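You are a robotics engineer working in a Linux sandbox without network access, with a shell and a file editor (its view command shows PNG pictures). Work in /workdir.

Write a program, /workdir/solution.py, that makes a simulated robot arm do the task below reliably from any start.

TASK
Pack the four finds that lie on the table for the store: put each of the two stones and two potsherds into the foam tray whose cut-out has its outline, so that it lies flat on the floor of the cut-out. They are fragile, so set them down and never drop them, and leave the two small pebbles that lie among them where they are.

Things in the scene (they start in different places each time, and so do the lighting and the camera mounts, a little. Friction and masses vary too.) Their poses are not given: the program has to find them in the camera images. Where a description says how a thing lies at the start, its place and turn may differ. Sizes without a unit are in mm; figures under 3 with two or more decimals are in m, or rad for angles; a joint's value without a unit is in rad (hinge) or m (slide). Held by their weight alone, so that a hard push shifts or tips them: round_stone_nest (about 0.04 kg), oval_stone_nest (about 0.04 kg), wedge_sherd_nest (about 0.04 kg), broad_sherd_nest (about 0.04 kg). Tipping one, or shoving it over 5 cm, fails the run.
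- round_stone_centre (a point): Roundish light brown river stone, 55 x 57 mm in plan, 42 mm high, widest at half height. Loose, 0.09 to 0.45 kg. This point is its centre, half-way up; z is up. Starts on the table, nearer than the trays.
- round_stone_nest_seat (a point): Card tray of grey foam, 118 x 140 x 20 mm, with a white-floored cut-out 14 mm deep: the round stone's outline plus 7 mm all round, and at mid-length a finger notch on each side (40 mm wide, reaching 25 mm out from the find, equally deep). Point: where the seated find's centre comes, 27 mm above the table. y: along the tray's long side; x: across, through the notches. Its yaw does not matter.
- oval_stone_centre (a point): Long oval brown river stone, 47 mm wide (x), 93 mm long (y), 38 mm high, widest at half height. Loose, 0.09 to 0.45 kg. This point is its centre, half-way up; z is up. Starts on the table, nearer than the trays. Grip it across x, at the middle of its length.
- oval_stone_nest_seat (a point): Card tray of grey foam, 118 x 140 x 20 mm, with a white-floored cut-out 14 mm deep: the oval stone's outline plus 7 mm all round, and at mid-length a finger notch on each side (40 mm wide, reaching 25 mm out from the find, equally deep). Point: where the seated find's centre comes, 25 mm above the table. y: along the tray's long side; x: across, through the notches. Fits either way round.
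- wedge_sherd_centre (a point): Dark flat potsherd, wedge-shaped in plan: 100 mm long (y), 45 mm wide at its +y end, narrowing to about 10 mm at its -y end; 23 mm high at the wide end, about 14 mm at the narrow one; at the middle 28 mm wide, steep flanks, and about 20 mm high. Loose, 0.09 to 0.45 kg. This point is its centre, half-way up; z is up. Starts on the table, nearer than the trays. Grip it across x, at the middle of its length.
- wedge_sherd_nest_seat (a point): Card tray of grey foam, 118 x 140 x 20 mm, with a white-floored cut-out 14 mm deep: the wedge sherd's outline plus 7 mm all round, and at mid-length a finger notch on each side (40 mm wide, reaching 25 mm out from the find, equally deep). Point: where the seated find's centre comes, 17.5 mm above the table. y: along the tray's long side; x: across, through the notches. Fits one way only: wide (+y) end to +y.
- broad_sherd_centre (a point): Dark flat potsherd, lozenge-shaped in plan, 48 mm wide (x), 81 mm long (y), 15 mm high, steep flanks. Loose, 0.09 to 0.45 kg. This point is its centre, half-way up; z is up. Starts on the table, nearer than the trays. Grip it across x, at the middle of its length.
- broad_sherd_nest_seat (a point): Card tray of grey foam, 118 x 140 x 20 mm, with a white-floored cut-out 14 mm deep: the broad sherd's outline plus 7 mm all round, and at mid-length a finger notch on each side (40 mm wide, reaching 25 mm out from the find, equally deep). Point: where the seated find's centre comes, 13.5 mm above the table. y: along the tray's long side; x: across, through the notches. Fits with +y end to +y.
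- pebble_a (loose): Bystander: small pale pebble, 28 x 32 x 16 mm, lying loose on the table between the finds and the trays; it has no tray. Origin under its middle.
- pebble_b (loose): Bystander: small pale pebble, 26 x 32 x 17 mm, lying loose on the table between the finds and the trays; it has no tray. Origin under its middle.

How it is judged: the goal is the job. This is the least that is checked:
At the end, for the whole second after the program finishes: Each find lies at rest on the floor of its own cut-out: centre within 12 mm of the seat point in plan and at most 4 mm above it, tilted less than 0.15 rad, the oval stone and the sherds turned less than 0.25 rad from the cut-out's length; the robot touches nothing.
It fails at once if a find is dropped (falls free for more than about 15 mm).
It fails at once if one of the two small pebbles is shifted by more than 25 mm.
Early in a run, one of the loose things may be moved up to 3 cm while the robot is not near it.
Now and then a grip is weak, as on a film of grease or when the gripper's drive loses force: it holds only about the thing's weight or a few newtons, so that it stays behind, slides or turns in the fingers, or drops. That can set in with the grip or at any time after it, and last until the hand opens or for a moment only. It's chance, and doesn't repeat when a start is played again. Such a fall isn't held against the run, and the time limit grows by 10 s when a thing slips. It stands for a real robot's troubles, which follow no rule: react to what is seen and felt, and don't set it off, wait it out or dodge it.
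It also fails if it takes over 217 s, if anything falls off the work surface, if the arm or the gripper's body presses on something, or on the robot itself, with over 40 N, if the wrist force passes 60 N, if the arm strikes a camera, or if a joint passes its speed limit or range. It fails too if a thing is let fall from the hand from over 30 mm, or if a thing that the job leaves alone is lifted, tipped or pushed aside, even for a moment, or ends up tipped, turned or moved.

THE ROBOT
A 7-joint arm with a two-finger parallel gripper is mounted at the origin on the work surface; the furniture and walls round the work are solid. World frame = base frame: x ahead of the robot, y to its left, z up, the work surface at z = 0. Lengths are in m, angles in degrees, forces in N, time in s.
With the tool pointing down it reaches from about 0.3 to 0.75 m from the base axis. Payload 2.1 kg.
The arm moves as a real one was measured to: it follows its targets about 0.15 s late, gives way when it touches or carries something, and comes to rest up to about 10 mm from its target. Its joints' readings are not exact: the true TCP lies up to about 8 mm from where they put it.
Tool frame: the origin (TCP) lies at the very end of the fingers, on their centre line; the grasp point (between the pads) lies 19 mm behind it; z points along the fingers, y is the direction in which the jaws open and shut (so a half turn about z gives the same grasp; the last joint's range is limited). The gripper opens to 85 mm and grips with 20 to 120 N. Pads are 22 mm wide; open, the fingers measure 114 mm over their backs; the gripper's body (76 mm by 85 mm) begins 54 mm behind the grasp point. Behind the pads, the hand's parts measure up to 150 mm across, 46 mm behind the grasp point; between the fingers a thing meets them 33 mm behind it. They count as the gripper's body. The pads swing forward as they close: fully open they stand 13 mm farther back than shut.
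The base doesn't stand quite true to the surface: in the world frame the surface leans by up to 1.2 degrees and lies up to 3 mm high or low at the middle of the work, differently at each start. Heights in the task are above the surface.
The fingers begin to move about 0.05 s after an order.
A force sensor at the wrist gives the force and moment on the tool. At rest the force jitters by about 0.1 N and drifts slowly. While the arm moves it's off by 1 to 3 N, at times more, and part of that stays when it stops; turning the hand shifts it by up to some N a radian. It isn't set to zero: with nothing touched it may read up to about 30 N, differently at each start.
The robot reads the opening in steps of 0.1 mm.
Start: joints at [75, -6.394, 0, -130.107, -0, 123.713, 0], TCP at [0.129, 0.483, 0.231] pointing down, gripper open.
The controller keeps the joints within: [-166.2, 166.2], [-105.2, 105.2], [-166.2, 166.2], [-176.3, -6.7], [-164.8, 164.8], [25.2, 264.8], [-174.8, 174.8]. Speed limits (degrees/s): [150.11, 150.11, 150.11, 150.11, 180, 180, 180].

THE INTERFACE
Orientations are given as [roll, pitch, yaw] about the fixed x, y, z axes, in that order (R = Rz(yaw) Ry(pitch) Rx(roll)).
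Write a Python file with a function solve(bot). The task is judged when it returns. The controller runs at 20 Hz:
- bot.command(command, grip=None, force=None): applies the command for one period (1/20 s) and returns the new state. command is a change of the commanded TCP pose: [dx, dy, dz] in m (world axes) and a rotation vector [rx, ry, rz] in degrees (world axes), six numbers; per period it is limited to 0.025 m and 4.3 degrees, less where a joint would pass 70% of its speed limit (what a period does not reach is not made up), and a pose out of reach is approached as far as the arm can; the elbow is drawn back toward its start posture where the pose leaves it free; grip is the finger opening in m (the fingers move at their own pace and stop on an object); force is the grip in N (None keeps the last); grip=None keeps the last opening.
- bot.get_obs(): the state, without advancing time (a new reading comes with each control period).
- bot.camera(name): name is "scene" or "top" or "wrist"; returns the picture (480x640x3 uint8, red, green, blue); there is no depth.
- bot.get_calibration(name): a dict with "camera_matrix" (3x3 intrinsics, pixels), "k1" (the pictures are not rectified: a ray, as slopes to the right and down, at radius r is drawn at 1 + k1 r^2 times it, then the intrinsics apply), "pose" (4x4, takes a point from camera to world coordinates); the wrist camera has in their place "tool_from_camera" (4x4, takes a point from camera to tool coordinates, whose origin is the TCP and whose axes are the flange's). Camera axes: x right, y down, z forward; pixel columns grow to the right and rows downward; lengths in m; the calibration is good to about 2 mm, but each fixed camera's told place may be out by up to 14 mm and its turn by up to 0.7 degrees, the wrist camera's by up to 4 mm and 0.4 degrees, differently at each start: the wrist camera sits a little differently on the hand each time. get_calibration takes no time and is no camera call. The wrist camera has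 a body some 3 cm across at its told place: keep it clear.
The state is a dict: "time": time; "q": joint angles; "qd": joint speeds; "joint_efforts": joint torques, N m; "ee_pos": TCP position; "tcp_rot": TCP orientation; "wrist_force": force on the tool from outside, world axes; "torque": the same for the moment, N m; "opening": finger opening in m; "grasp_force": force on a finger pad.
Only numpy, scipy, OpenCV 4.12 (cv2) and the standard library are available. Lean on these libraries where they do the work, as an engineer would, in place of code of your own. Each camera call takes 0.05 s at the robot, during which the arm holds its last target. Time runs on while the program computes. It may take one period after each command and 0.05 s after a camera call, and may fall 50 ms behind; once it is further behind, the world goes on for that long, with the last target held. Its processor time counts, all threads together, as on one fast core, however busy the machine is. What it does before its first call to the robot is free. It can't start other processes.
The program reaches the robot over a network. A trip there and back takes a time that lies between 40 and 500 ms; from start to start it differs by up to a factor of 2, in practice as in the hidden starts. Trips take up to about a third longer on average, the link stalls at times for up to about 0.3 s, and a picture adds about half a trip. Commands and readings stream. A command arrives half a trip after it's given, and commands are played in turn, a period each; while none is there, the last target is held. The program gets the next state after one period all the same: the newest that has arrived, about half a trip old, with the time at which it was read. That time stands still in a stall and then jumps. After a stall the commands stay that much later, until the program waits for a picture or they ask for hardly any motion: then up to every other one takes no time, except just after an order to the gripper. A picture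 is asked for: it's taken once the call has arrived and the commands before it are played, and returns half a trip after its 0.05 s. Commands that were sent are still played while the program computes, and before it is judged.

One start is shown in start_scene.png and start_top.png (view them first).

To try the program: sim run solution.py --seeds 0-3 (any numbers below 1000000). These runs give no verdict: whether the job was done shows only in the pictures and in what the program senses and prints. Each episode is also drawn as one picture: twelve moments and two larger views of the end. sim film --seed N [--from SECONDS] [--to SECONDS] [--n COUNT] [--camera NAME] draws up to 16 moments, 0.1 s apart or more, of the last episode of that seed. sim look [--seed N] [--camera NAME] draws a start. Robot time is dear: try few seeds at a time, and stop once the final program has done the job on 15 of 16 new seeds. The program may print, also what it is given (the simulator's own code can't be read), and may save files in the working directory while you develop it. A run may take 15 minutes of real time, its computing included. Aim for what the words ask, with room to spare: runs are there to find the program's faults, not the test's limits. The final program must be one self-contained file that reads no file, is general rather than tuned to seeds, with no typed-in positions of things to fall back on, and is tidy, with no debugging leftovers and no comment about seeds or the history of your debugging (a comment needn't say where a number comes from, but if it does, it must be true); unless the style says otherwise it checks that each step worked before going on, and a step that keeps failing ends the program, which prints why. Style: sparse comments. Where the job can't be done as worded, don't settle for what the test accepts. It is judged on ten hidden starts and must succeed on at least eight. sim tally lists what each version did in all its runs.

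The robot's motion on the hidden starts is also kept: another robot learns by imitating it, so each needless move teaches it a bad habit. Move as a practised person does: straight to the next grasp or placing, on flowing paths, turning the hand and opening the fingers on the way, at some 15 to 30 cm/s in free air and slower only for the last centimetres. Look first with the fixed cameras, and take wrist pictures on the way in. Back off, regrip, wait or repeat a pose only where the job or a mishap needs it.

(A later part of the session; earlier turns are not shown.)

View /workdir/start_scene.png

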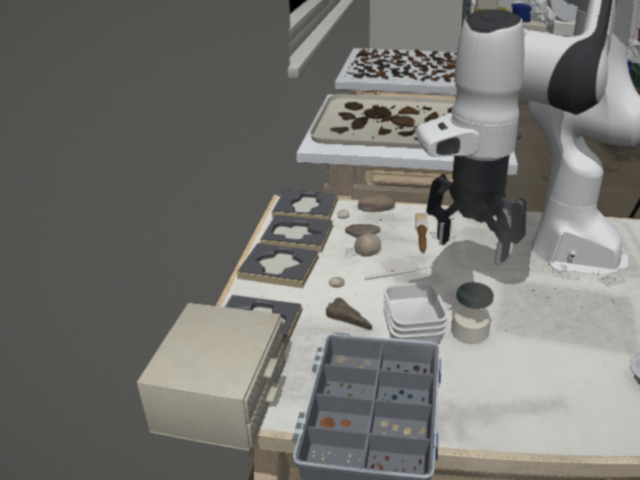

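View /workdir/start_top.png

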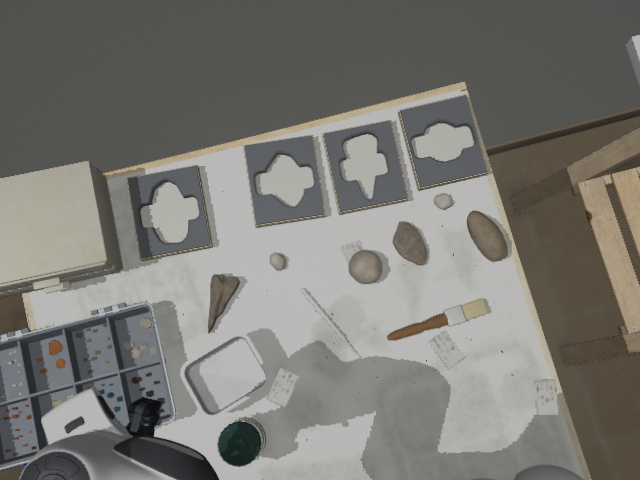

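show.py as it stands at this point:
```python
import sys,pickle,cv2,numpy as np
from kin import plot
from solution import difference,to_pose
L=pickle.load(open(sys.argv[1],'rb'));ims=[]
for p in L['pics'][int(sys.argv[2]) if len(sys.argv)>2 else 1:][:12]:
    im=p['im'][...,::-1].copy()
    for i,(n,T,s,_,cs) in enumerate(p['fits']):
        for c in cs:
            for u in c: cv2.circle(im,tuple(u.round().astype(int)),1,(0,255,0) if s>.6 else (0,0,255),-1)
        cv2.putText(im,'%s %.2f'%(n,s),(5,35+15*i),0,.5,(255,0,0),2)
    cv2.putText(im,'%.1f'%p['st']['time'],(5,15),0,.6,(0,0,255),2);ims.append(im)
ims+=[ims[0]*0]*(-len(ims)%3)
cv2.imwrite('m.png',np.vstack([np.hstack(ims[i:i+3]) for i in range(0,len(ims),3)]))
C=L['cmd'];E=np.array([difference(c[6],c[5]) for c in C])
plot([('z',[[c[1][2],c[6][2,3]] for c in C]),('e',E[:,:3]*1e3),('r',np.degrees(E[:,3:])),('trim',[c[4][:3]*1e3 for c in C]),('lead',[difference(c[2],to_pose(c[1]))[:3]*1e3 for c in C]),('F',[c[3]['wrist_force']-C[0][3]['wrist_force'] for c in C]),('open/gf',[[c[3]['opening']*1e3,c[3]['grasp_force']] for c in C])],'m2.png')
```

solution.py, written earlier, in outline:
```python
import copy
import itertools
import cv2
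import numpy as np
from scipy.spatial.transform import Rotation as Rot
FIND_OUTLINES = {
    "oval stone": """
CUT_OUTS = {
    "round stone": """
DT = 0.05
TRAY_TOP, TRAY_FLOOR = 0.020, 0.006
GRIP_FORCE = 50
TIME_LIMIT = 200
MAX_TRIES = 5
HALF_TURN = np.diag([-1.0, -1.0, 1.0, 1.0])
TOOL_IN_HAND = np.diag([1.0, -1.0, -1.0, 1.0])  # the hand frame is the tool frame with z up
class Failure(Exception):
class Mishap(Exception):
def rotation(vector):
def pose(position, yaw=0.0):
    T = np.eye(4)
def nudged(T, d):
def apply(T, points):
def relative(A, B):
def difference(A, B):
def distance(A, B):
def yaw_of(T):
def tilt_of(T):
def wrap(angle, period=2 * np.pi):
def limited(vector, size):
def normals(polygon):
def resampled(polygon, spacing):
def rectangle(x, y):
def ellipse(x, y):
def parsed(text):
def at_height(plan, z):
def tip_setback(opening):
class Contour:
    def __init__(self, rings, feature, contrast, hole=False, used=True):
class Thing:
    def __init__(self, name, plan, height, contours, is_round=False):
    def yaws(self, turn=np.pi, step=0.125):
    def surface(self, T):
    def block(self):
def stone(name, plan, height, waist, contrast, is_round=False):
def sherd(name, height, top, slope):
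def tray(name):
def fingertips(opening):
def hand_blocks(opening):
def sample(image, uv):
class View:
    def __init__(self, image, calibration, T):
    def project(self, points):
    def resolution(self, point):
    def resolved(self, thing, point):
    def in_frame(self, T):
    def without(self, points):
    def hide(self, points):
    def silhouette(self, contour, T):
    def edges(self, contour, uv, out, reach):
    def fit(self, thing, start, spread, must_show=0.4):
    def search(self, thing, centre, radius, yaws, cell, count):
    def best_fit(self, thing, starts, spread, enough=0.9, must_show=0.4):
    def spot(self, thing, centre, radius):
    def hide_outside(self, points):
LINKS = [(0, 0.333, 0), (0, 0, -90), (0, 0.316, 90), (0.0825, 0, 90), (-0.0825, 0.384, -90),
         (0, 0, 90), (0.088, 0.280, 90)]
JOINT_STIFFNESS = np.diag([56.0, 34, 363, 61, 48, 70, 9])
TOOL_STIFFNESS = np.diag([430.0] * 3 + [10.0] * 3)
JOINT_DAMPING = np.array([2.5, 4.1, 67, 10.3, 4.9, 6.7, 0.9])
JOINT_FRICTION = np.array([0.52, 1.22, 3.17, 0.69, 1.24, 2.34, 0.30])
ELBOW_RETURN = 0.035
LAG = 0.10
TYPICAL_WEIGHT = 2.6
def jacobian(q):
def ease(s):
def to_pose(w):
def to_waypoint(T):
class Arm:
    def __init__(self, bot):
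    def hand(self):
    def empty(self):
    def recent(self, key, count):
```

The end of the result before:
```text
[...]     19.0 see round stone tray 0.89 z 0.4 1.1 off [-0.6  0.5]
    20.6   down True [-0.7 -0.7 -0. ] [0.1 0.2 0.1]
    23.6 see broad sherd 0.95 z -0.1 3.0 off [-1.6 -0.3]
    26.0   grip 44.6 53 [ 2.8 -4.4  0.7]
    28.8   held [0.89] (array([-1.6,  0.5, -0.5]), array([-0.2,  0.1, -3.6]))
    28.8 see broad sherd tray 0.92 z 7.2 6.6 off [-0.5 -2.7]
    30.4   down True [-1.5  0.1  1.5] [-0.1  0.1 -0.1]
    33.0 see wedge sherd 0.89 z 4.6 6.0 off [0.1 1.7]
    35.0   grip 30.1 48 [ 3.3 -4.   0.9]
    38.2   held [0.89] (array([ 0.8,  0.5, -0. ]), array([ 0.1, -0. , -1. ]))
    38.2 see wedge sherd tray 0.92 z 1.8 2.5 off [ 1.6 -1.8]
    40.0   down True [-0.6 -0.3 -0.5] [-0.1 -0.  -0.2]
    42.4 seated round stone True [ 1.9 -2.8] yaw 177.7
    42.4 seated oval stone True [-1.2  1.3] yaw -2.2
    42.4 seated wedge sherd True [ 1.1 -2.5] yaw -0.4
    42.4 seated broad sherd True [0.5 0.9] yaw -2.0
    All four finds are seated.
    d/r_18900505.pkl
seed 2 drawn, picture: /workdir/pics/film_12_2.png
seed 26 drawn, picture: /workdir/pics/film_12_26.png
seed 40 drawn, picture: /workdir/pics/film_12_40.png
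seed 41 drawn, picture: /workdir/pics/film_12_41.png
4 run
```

```bash
cd /workdir; python3 show.py d/r_18903935.pkl 9; cp m.png a.png; python3 show.py d/r_18930151.pkl; cat > t13.py <<'E'
from solution import *
import pickle,sys
np.set_printoptions(precision=1,suppress=True,linewidth=170)
L=pickle.load(open(sys.argv[1],'rb'));a,b=map(float,sys.argv[2:4])
for c in L['cmd']:
    if a<c[0]<b: print('%.2f %.2f'%(c[0],c[3]['time']),c[1][:3]*1e3,c[6][:3,3]*1e3,'lead',difference(c[2],to_pose(c[1]))[:3]*1e3,'trim',c[4][:3]*1e3,c[3]['wrist_force']-L['pics'][1]['st']['wrist_force'],'%.1f %.0f'%(c[3]['opening']*1e3,c[3]['grasp_force']),c[3]['q'][[0,2,4]])
E
python3 t13.py d/r_18930151.pkl 22.5 26.1
```

View /workdir/m.png

View /workdir/a.png

View /workdir/m2.png

```text
22.51 22.51 [417.4 285.9  92.4] [460.7 430.2  89.4] lead [-1.9 13.1  6.3] trim [-0.3  2.3 -1.8] [ 1.5 -0.  -0.6] 63.3 0 [43.   0.2 -1. ]
22.56 22.56 [413.8 273.4  92.4] [457.7 418.3  89.7] lead [-1.6 12.5  6.1] trim [-0.3  2.3 -1.7] [ 0.6  0.7 -0.7] 63.3 0 [42.7 -0.1 -0.8]
22.61 22.61 [410.4 261.8  92.4] [454.3 405.2  90.2] lead [-1.2 11.7  5.7] trim [-0.3  2.4 -1.7] [ 0.7  0.9 -0.8] 63.3 0 [42.3 -0.4 -0.7]
22.66 22.66 [407.3 251.1  92.4] [450.5 391.2  90.9] lead [-0.7 10.6  5.3] trim [-0.4  2.4 -1.7] [ 0.3 -0.1 -0.5] 63.3 0 [41.8 -0.7 -0.5]
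22.71 22.71 [404.5 241.4  92.4] [446.5 376.7  91.6] lead [-0.3  9.4  4.9] trim [-0.4  2.4 -1.6] [-0.2 -0.4  0.4] 63.3 0 [41.3 -1.  -0.4]
22.76 22.76 [402.  232.8  92.4] [442.1 361.9  92. ] lead [0.  8.1 4.4] trim [-0.4  2.4 -1.6] [-0.4  0.   0.1] 63.3 0 [40.8 -1.4 -0.2]
22.81 22.81 [399.8 225.3  92.4] [437.7 346.9  92.1] lead [0.3 6.8 3.9] trim [-0.5  2.4 -1.6] [-0.2  0.1 -1.2] 63.3 0 [40.3 -1.7 -0.1]
22.86 22.86 [398.  219.1  92.4] [433.1 332.   92.1] lead [0.5 5.6 3.3] trim [-0.5  2.4 -1.6] [-0.1 -0.4 -0.4] 63.3 0 [39.8 -2.1 -0. ]
22.91 22.91 [396.5 214.   92.4] [428.7 317.2  91.9] lead [0.6 4.5 2.8] trim [-0.5  2.4 -1.6] [-1.8 -0.5 -0.3] 63.3 0 [39.2 -2.5  0.1]
22.96 22.96 [395.4 210.   92.4] [424.5 302.9  91.7] lead [0.7 3.4 2.3] trim [-0.5  2.4 -1.6] [-0.1 -1.3 -0. ] 63.3 0 [38.6 -3.   0.1]
23.01 23.01 [394.6 207.1  92.4] [420.4 289.1  91.5] lead [0.8 2.4 1.8] trim [-0.6  2.4 -1.6] [ 0.5 -0.2 -0.6] 63.3 0 [38.1 -3.4  0.2]
23.06 23.06 [394.  205.2  92.4] [416.5 276.2  91.4] lead [0.8 1.5 1.4] trim [-0.6  2.4 -1.6] [-0.8 -0.4  0.1] 63.3 0 [37.5 -3.8  0.2]
23.11 23.11 [393.7 204.1  92.4] [412.6 264.2  91.2] lead [0.6 1.2 1. ] trim [-0.6  2.4 -1.6] [-0.4 -0.   0. ] 63.3 0 [37.  -4.2  0.2]
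23.16 23.16 [393.5 203.6  92.4] [408.9 253.4  91.1] lead [0.4 1.  0.7] trim [-0.7  2.4 -1.5] [ 0.3 -0.5  0.8] 63.3 0 [36.5 -4.6  0.2]
23.21 23.21 [393.5 203.5  92.4] [405.5 243.8  90.9] lead [0.2 1.2 0.6] trim [-0.7  2.4 -1.5] [-1.3 -0.3  1.1] 63.3 0 [36.1 -5.   0.1]
23.26 23.26 [393.5 203.5  92.4] [402.4 235.4  90.8] lead [-0.1  1.6  0.6] trim [-0.7  2.4 -1.5] [ 0.3 -0.6  0.4] 63.3 0 [35.7 -5.3  0.1]
23.31 23.31 [393.5 203.5  92.4] [399.7 227.9  90.6] lead [-0.3  2.1  0.6] trim [-0.7  2.4 -1.4] [-0.2 -0.1  0.3] 63.3 0 [35.3 -5.5 -0.1]
23.36 23.36 [393.5 203.5  92.4] [397.5 221.5  90.4] lead [-0.3  2.1  0.6] trim [-0.6  2.4 -1.4] [-0.4 -0.2  0.3] 63.3 0 [34.9 -5.7 -0.2]
24.00 24.00 [393.5 203.5  91.4] [391.8 206.   89.6] lead [0.2 2.8 0.3] trim [-0.5  2.3 -1.2] [ 0.  -0.1  0. ] 63.3 0 [33.8 -6.  -0.5]
24.05 24.05 [393.5 203.6  89.4] [391.8 206.   89.6] lead [0.9 3.3 0.1] trim [-0.4  2.1 -1. ] [ 0.  -0.2  0.2] 63.3 0 [33.8 -6.  -0.5]
24.10 24.10 [393.4 203.8  86.4] [391.8 206.   89.5] lead [ 1.5  3.7 -0.2] trim [-0.3  2.  -0.9] [-0.  -0.1  0.2] 63.3 0 [33.8 -6.  -0.5]
24.15 24.15 [393.3 203.9  82.4] [391.8 206.   89.6] lead [ 2.2  4.1 -0.5] trim [-0.2  1.8 -0.7] [-0.  -0.1  0.2] 63.3 0 [33.8 -6.  -0.5]
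24.20 24.20 [393.2 204.1  77.4] [391.8 206.   89.6] lead [ 2.9  4.3 -0.8] trim [-0.1  1.7 -0.5] [ 0.  -0.2  0.1] 63.3 0 [33.8 -6.  -0.5]
24.25 24.25 [393.1 204.3  71.4] [391.8 206.   89.6] lead [3.3 4.4 0.4] trim [-0.   1.5 -0.4] [ 0.  -0.1  0.1] 63.3 0 [33.8 -6.  -0.5]
24.30 24.30 [393.1 204.4  64.4] [391.8 206.   89.6] lead [3.8 4.6 1.5] trim [ 0.1  1.4 -0.2] [-0.  -0.   0.1] 63.3 0 [33.8 -6.  -0.5]
24.35 24.35 [393.  204.4  56.9] [391.8 206.   89.6] lead [4.  4.7 2.2] trim [ 0.2  1.2 -0. ] [-0.  -0.2  0.3] 63.3 0 [33.8 -6.  -0.5]
24.40 24.40 [393.  204.4  49.4] [391.8 206.   89.6] lead [4.1 4.6 2.3] trim [0.3 1.1 0.2] [ 0.1 -0.1  0.1] 63.3 0 [33.8 -6.  -0.5]
24.45 24.45 [393.  204.4  42.2] [391.9 206.1  89.6] lead [4.6 4.6 2. ] trim [0.4 0.9 0.3] [-0.1 -0.1  0.2] 63.3 0 [33.8 -6.  -0.5]
24.50 24.50 [393.  204.4  36. ] [392.  206.   89.4] lead [4.7 4.4 1. ] trim [0.5 0.8 0.4] [ 0.1 -0.1  0.5] 63.3 0 [33.8 -6.  -0.5]
24.55 24.55 [393.  204.4  30.6] [391.9 205.6  88.8] lead [4.9 4.3 0.1] trim [0.5 0.7 0.4] [ 0.3 -0.2  0.8] 63.3 0 [33.8 -6.  -0.5]
24.60 24.60 [393.  204.4  26. ] [391.8 205.3  87.2] lead [ 5.2  4.1 -0.8] trim [0.6 0.6 0.4] [0.  0.2 0.8] 63.3 0 [33.7 -6.  -0.3]
24.65 24.65 [393.  204.4  22. ] [391.6 204.9  84.3] lead [ 5.5  4.1 -1.5] trim [0.7 0.5 0.4] [-0.3  0.2  0.3] 63.3 0 [33.7 -6.  -0.1]
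24.70 24.70 [393.  204.4  18.6] [391.5 204.6  80.1] lead [ 5.3  3.8 -2.1] trim [0.8 0.4 0.4] [-0.4 -0.9  1.2] 63.3 0 [33.6 -6.   0.1]
24.75 24.75 [393.  204.4  15.7] [391.4 204.5  74.8] lead [ 5.2  3.6 -2.6] trim [0.9 0.4 0.4] [-0.3 -0.1  1.9] 63.3 0 [33.6 -6.   0.4]
24.80 24.80 [393.  204.4  13.2] [391.2 204.4  68.4] lead [ 5.1  3.4 -2.9] trim [0.9 0.4 0.4] [-0.1 -0.   0.5] 63.3 0 [33.5 -5.9  0.6]
24.85 24.85 [393.  204.4  11. ] [390.9 204.3  61.1] lead [ 5.   3.2 -3.3] trim [1.  0.4 0.4] [-0.7 -0.6  0.9] 63.3 0 [33.4 -5.7  0.9]
24.90 24.90 [393.  204.4   9.1] [390.7 204.2  53.3] lead [ 4.9  3.1 -3.6] trim [1.  0.4 0.4] [ 0.9 -0.3  0.5] 63.3 0 [33.3 -5.6  1.2]
24.95 24.95 [393.  204.4   7.5] [390.4 203.9  45.3] lead [ 4.9  2.9 -3.8] trim [1.1 0.4 0.4] [ 0.5 -0.3  0.4] 63.3 0 [33.2 -5.4  1.5]
25.00 25.00 [393.  204.4   6.2] [389.9 203.5  37.4] lead [ 4.9  2.8 -4. ] trim [1.2 0.4 0.4] [ 0.3 -0.7 -0.4] 63.3 0 [33.1 -5.3  1.7]
25.05 25.05 [393.  204.4   5. ] [389.7 203.   30.4] lead [ 4.9  2.8 -4.2] trim [1.3 0.5 0.4] [-0.1 -0.7 -0.4] 63.3 0 [33.  -5.1  1.9]
25.10 25.10 [393.  204.4   3.9] [389.9 202.7  24.4] lead [ 5.   2.7 -4.3] trim [1.5 0.5 0.4] [ 0.  -0.8 -0.9] 63.3 0 [32.8 -5.   2.1]
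25.15 25.15 [393.  204.4   3.1] [390.4 202.6  19.4] lead [ 5.   2.7 -4.5] trim [1.6 0.6 0.4] [ 0.1 -0.8 -1. ] 63.3 0 [32.7 -4.8  2.2]
25.20 25.20 [393.  204.4   2.3] [391.  202.6  15.5] lead [ 5.1  2.8 -4.6] trim [1.7 0.7 0.4] [ 0.1 -0.3 -0.5] 63.3 0 [32.6 -4.7  2.4]
25.25 25.25 [393.  204.4   2.3] [391.4 202.7  12.4] lead [ 4.8  2.4 -5.2] trim [1.7 0.7 0.4] [ 0.1 -0.5 -0. ] 63.3 0 [32.4 -4.6  2.4]
25.30 25.30 [393.  204.4   2.3] [391.8 202.8  10. ] lead [ 4.8  2.5 -5.1] trim [1.7 0.7 0.4] [-0.2 -0.5  0.1] 63.3 0 [32.3 -4.4  2.5]
25.35 25.35 [393.  204.4   2.3] [392.1 202.8   8. ] lead [ 4.7  2.5 -5.1] trim [1.7 0.7 0.4] [-0.3 -0.2  0.1] 63.3 0 [32.2 -4.3  2.5]
25.40 25.40 [393.  204.4   2.3] [392.2 202.8   6.4] lead [ 4.7  2.5 -5. ] trim [1.7 0.7 0.4] [ 0.   0.  -0.1] 63.3 0 [32.1 -4.2  2.5]
25.45 25.45 [393.  204.4   2.3] [392.3 202.8   5.1] lead [ 4.7  2.5 -5. ] trim [1.7 0.7 0.4] [-0.2 -0.2  0. ] 63.3 0 [32.  -4.1  2.5]
25.50 25.50 [393.  204.4   2.3] [392.3 202.7   4. ] lead [ 4.7  2.6 -5. ] trim [1.7 0.7 0.4] [-0.  -0.5  0. ] 63.3 0 [31.9 -4.   2.5]
25.55 25.55 [393.  204.4   2.3] [392.4 202.8   2.9] lead [ 4.7  2.6 -4.9] trim [1.7 0.7 0.4] [-0.2 -0.5 -0.3] 63.3 0 [31.8 -3.9  2.5]
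25.60 25.60 [393.  204.4   2.3] [392.4 202.8   2. ] lead [ 4.6  2.6 -4.9] trim [1.7 0.7 0.4] [-0.5 -0.3  0.1] 61.2 0 [31.7 -3.9  2.5]
25.65 25.65 [393.  204.4   2.3] [392.5 202.7   1.4] lead [ 4.6  2.6 -4.9] trim [1.7 0.7 0.4] [ -8.  -16.5  39.6] 58.5 20 [31.7 -3.8  2.5]
25.70 25.70 [393.  204.4   2.3] [392.9 201.2   2.1] lead [ 4.6  2.6 -4.8] trim [1.7 0.7 0.4] [-10.6 -11.8  27.7] 55.5 15 [31.5 -3.9  2.5]
25.75 25.75 [393.  204.4   2.3] [393.  199.8   2.8] lead [ 4.6  2.6 -4.8] trim [1.7 0.7 0.4] [ -8.8 -17.   28.3] 52.5 14 [31.4 -3.9  2.5]
25.80 25.80 [393.  204.4   2.3] [393.1 198.5   3.3] lead [ 4.6  2.6 -4.8] trim [1.7 0.7 0.4] [ -8.6 -18.7  28.1] 49.6 14 [31.3 -4.   2.5]
25.85 25.85 [393.  204.4   2.3] [393.6 198.2   3.8] lead [ 4.6  2.6 -4.7] trim [1.7 0.7 0.4] [ -7.2 -21.   29.4] 46.6 14 [31.3 -4.   2.4]
25.90 25.90 [393.  204.4   2.3] [393.7 197.2   4.4] lead [ 4.6  2.6 -4.7] trim [1.7 0.7 0.4] [-4.1 -6.9  6.3] 44.6 50 [31.3 -4.1  2.4]
25.95 25.95 [393.  204.4   2.3] [393.8 198.4   4.3] lead [ 4.6  2.5 -4.7] trim [1.7 0.7 0.4] [  0.7 -11.   12.4] 44.4 53 [31.3 -4.   2.4]
26.00 26.00 [393.  204.4   2.5] [393.9 198.3   4.3] lead [4.9 2.8 0.4] trim [1.7 0.7 0.4] [-3.1 -7.5 12.7] 44.4 56 [31.3 -4.   2.3]
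26.05 26.05 [393.  204.4   3.8] [393.9 198.3   4.3] lead [3.1 1.8 1.7] trim [1.7 0.7 0.4] [-3.1 -7.4 11.7] 44.4 55 [31.3 -4.   2.3]
```

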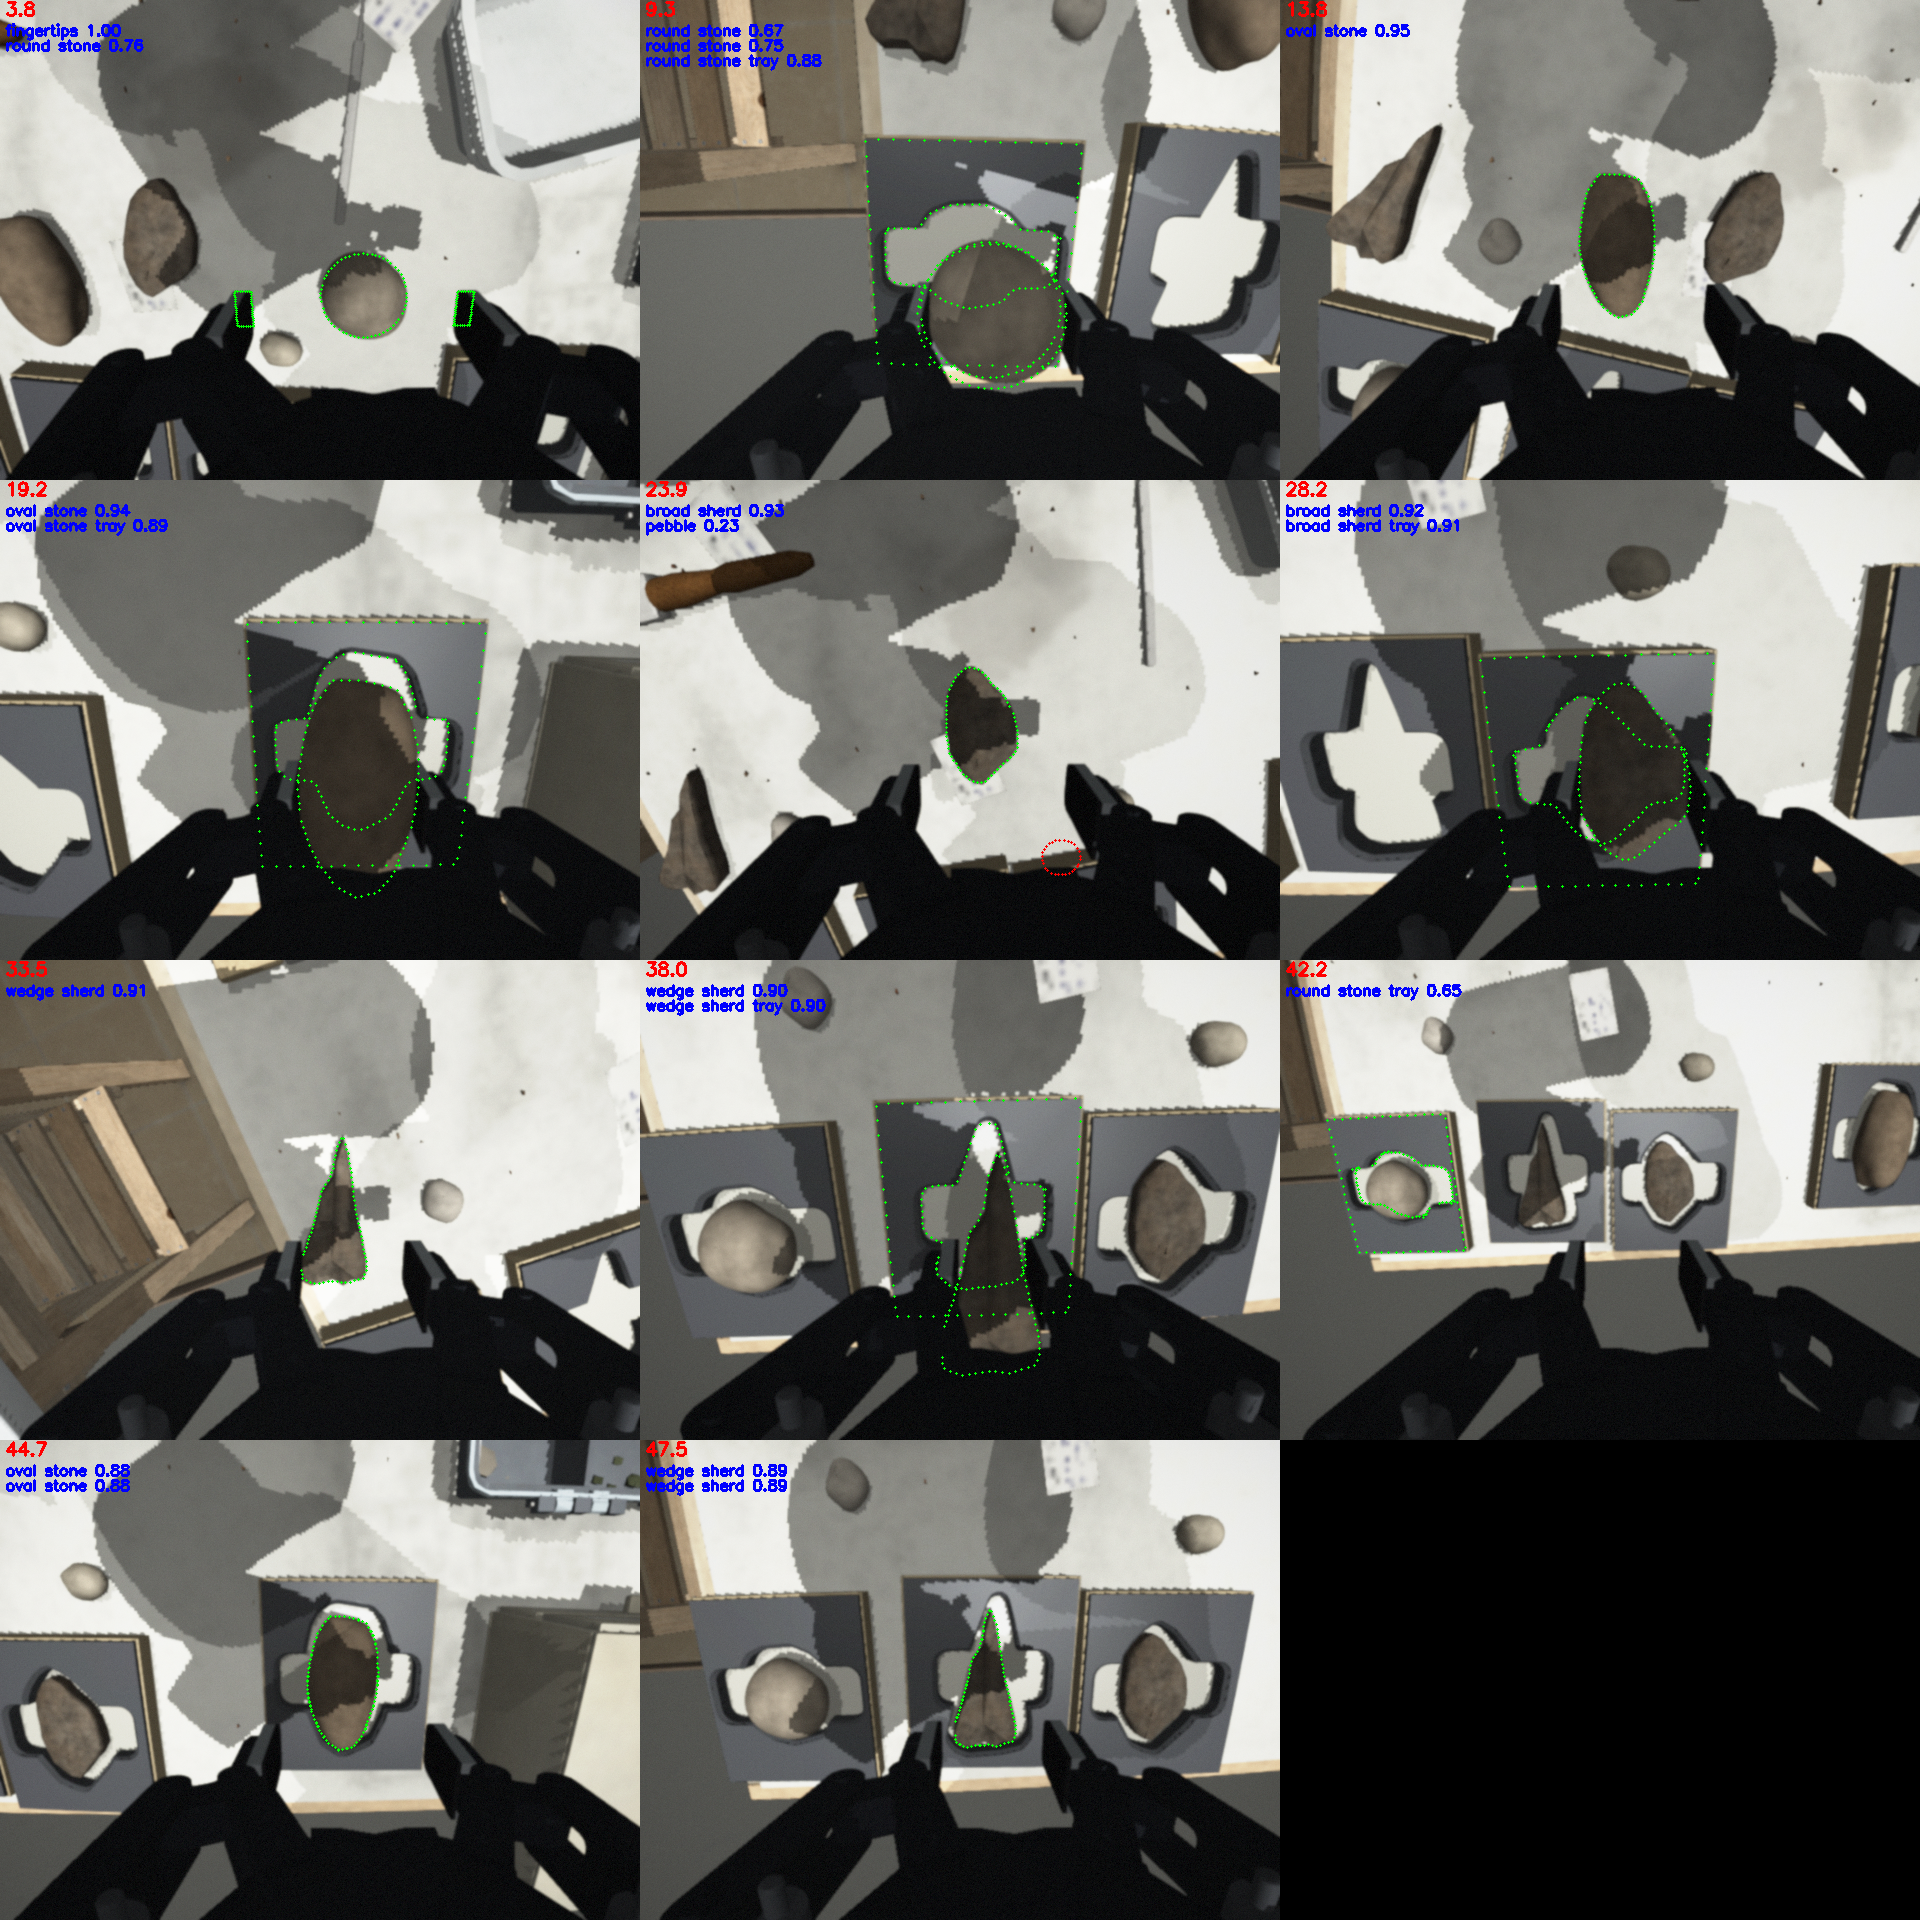

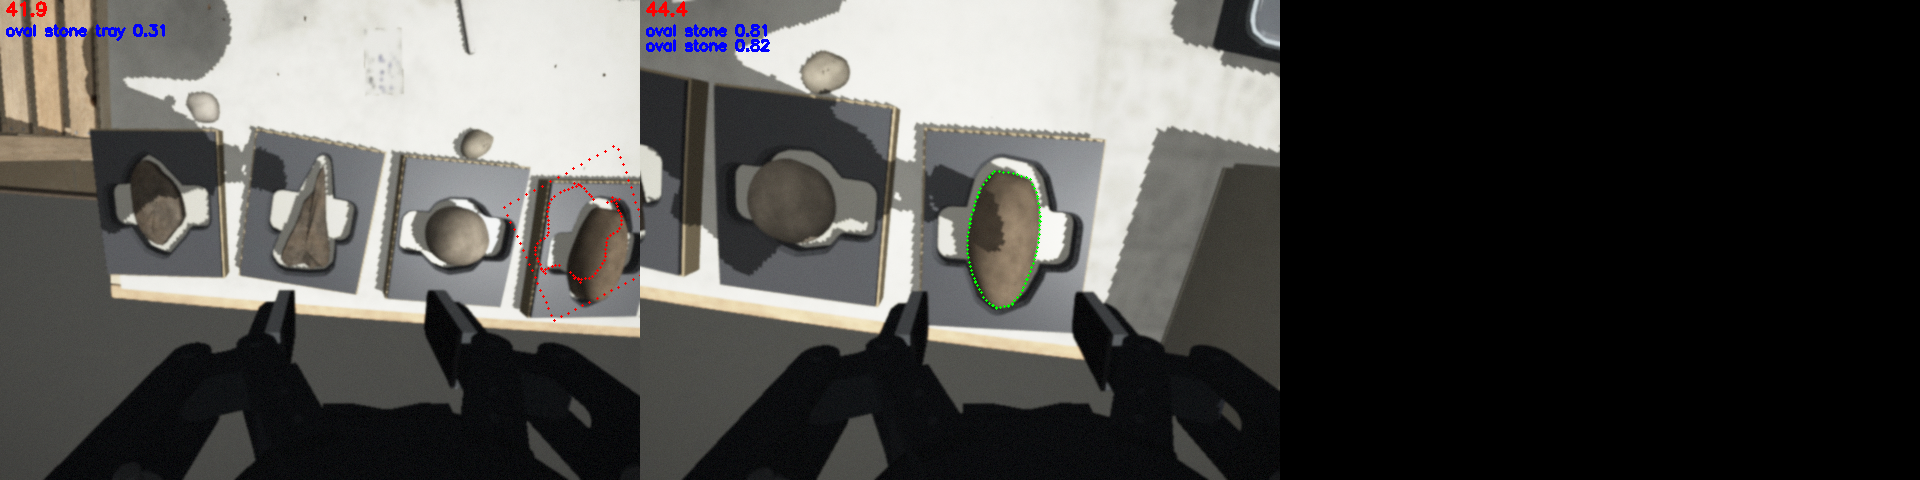

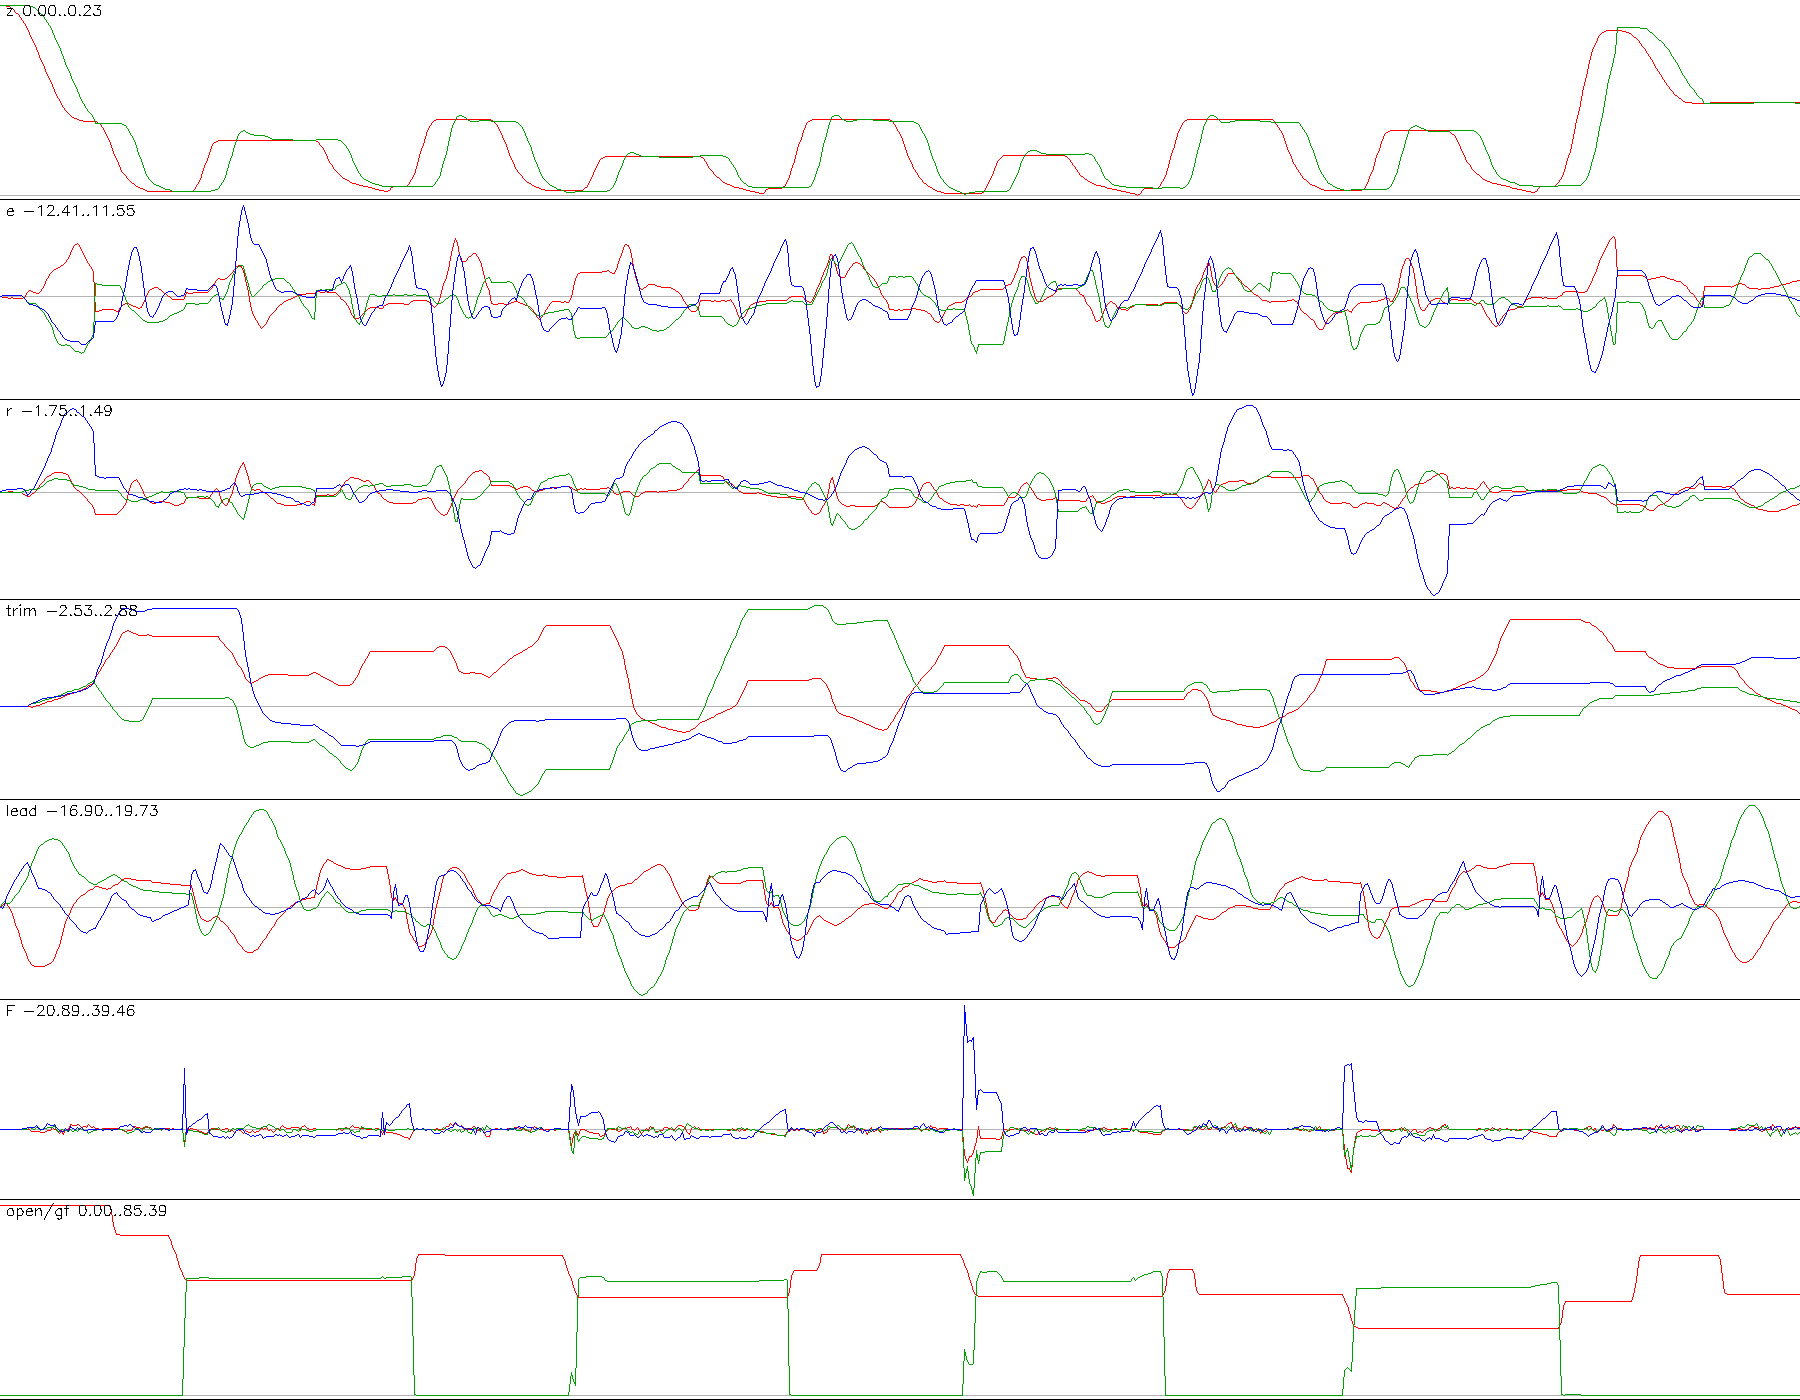

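```bash
cd /workdir; cat > t14.py <<'E'
from solution import *
import pickle,sys,glob,re
np.set_printoptions(precision=1,suppress=True,linewidth=200)
for f in sys.argv[1:]:
    L=pickle.load(open(f,'rb'));C=L['cmd'];print(f,[t for t in L['txt'] if 'mount' in t])
    for i,t in enumerate(L['txt']):
        if 'grip' not in t or 'see' not in L['txt'][i-1]: continue
        tt=float(t.split()[0]);z=float(re.search(r'z \S+ (\S+)',L['txt'][i-1]).group(1));k=max(j for j,c in enumerate(C) if c[0]<=tt+.01)
        print(L['txt'][i-1].split('off')[0][5:],' | '.join('%.0f %.1f %2.0f'%(c[3]['opening']*1e3,(c[6][2,3]+tip_setback(c[3]['opening']))*1e3-z,c[3]['grasp_force']) for c in C[k-8:k+1]))
E
python3 t14.py d/r_189* d/r_18072234.pkl d/r_18104806.pkl
```

```text
d/r_18900505.pkl ['4.3 mount True [ 3.7  0.7 -4.7]']
ee oval stone 0.91 z 3.7 3.1  63 11.2  0 | 60 9.7  0 | 57 8.3  0 | 54 7.1  0 | 51 6.3  0 | 48 5.8  0 | 45 5.5  6 | 44 5.8 51 | 44 5.7 51
see round stone 0.86 z 5.7 4.9  69 9.1  0 | 66 7.5  0 | 63 6.3  0 | 60 5.1  0 | 57 4.5  0 | 54 4.0  0 | 52 4.0 35 | 51 4.1 51 | 51 4.1 51
see broad sherd 0.95 z -0.1 3.0  63 5.4  0 | 61 3.8  0 | 58 3.2  8 | 55 3.2  8 | 52 3.3  1 | 49 3.1  6 | 46 3.1 10 | 45 3.3 51 | 45 3.3 53
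see wedge sherd 0.89 z 4.6 6.0  45 7.0  0 | 45 6.1  0 | 45 5.1  7 | 42 5.2  1 | 40 5.1  0 | 37 5.0  1 | 33 4.9  1 | 31 4.9 32 | 30 5.0 48
d/r_18903935.pkl ['4.7 mount True [-1.7  0.  -1. ]']
ee oval stone 0.96 z 1.1 0.9  63 12.4  0 | 63 11.5  0 | 60 10.0  0 | 57 8.7  0 | 54 7.6  0 | 51 6.8  0 | 48 6.4  0 | 45 6.1  8 | 44 6.2 51
see round stone 0.85 z -3.6 -0.8  72 12.3  0 | 69 10.6  0 | 66 9.0  0 | 63 7.6  0 | 60 6.5  0 | 57 5.8  0 | 54 5.2  1 | 52 5.5 52 | 52 5.5 52
see wedge sherd 0.87 z -0.5 2.5  45 9.0  0 | 45 8.0  0 | 45 7.0  0 | 45 6.1  0 | 42 4.8  0 | 39 3.7  0 | 36 3.2  1 | 34 3.2 19 | 32 3.2 48
see broad sherd 0.94 z -4.8 -3.3  63 7.3  0 | 63 6.5  0 | 61 5.0  0 | 58 3.6  0 | 55 2.8  7 | 52 3.0  0 | 49 2.8  5 | 46 2.9 20 | 45 2.9 53
d/r_18905761.pkl ['4.1 mount True [-3.6  2.6  2. ]']
ee round stone 0.87 z 3.9 3.3  72 13.9  0 | 70 12.4  0 | 67 10.8  0 | 64 9.6  0 | 61 8.7  0 | 58 8.1  0 | 55 7.5 11 | 53 7.8 52 | 53 7.8 53
see oval stone 0.94 z 5.7 4.4  63 10.9  0 | 63 9.9  0 | 61 8.5  0 | 58 7.1  0 | 55 5.9  0 | 52 5.1  0 | 49 4.6  2 | 46 4.2  1 | 44 4.3 50
see wedge sherd 0.87 z 1.8 4.0  45 7.0  0 | 45 6.0  0 | 43 4.7  0 | 40 3.5  0 | 37 2.5  0 | 34 1.8  1 | 31 1.5 12 | 29 1.6 48 | 29 1.7 48
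see broad sherd 0.96 z 1.2 2.2  63 9.3  0 | 63 8.3  0 | 61 6.7  0 | 58 5.2  0 | 55 3.7  0 | 52 2.6  0 | 49 1.8  0 | 46 1.4  8 | 45 1.6 51
d/r_18930151.pkl ['3.8 mount True [1.  3.4 1.2]']
ee round stone 0.76 z 1.4 1.2  70 12.2  0 | 67 10.5  0 | 64 9.1  0 | 61 8.1  0 | 58 7.4  0 | 55 6.9  0 | 52 6.5 28 | 51 7.1 52 | 51 7.0 52
see oval stone 0.95 z 4.3 2.6  63 9.8  0 | 63 8.8  0 | 61 7.4  0 | 58 5.9  0 | 55 4.7  0 | 52 4.1 10 | 49 4.0  7 | 46 3.9  4 | 44 4.2 52
see broad sherd 0.93 z 0.7 2.0  61 5.5  0 | 59 4.2 20 | 55 4.4 15 | 53 4.4 14 | 50 4.4 14 | 47 4.3 14 | 45 4.6 50 | 44 4.5 53 | 44 4.5 56
see wedge sherd 0.91 z 0.8 2.0  45 7.6  0 | 45 6.6  0 | 43 5.4 11 | 40 5.4 13 | 37 5.4 12 | 34 5.4 11 | 31 5.4 28 | 30 5.6 48 | 30 5.6 48
d/r_18072234.pkl ['4.2 mount True [ 1.5 -0.5 -4.6]']
ee oval stone 0.91 z 6.0 5.1  63 14.6  0 | 63 13.7  0 | 63 12.8  0 | 61 11.3  0 | 53 9.1  0 | 46 7.2  1 | 44 7.6 51 | 44 7.5 51 | 44 7.4 51
see round stone 0.76 z 2.7 2.8  72 17.3  0 | 72 16.3  0 | 72 15.3  0 | 69 13.7  0 | 63 11.1  0 | 55 9.0  0 | 52 9.1 52 | 52 9.0 52 | 52 8.9 53
see wedge sherd 0.86 z 1.6 3.0  45 11.5  0 | 45 10.3  0 | 45 9.2  0 | 45 8.1  0 | 43 6.8  0 | 36 5.2  7 | 31 5.4 48 | 31 5.3 50 | 31 5.3 51
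see broad sherd 0.94 z 1.6 2.8  63 11.3  0 | 63 10.2  0 | 63 9.2  0 | 61 7.8  0 | 54 5.4  0 | 47 3.6 15 | 45 4.4 51 | 45 4.2 51 | 45 3.7 55
d/r_18104806.pkl ['3.5 mount True [ 4.7  3.8 -0.5]']
ee round stone 0.69 z 2.2 1.8  72 16.7  0 | 72 15.7  0 | 72 14.7  0 | 71 13.6  0 | 65 11.0  0 | 58 8.7  0 | 53 8.1 53 | 52 8.5 53 | 52 8.2 53
see oval stone 0.94 z -1.3 0.4  63 14.9  0 | 63 13.8  0 | 63 12.8  0 | 62 11.8  0 | 56 9.5  0 | 49 7.5  0 | 44 7.1 51 | 44 7.1 52 | 44 7.1 52
see wedge sherd 0.87 z -3.0 0.2  45 11.6  0 | 45 10.4  0 | 45 9.4  0 | 44 8.5  0 | 38 6.9  0 | 31 5.7 41 | 30 6.1 48 | 30 6.1 48 | 30 6.0 48
see broad sherd 0.93 z -1.1 1.4  63 12.8  0 | 63 11.5  0 | 63 10.3  0 | 63 9.3  0 | 62 8.0  0 | 55 5.6  0 | 48 3.6  0 | 45 3.8 51 | 45 3.9 51
```

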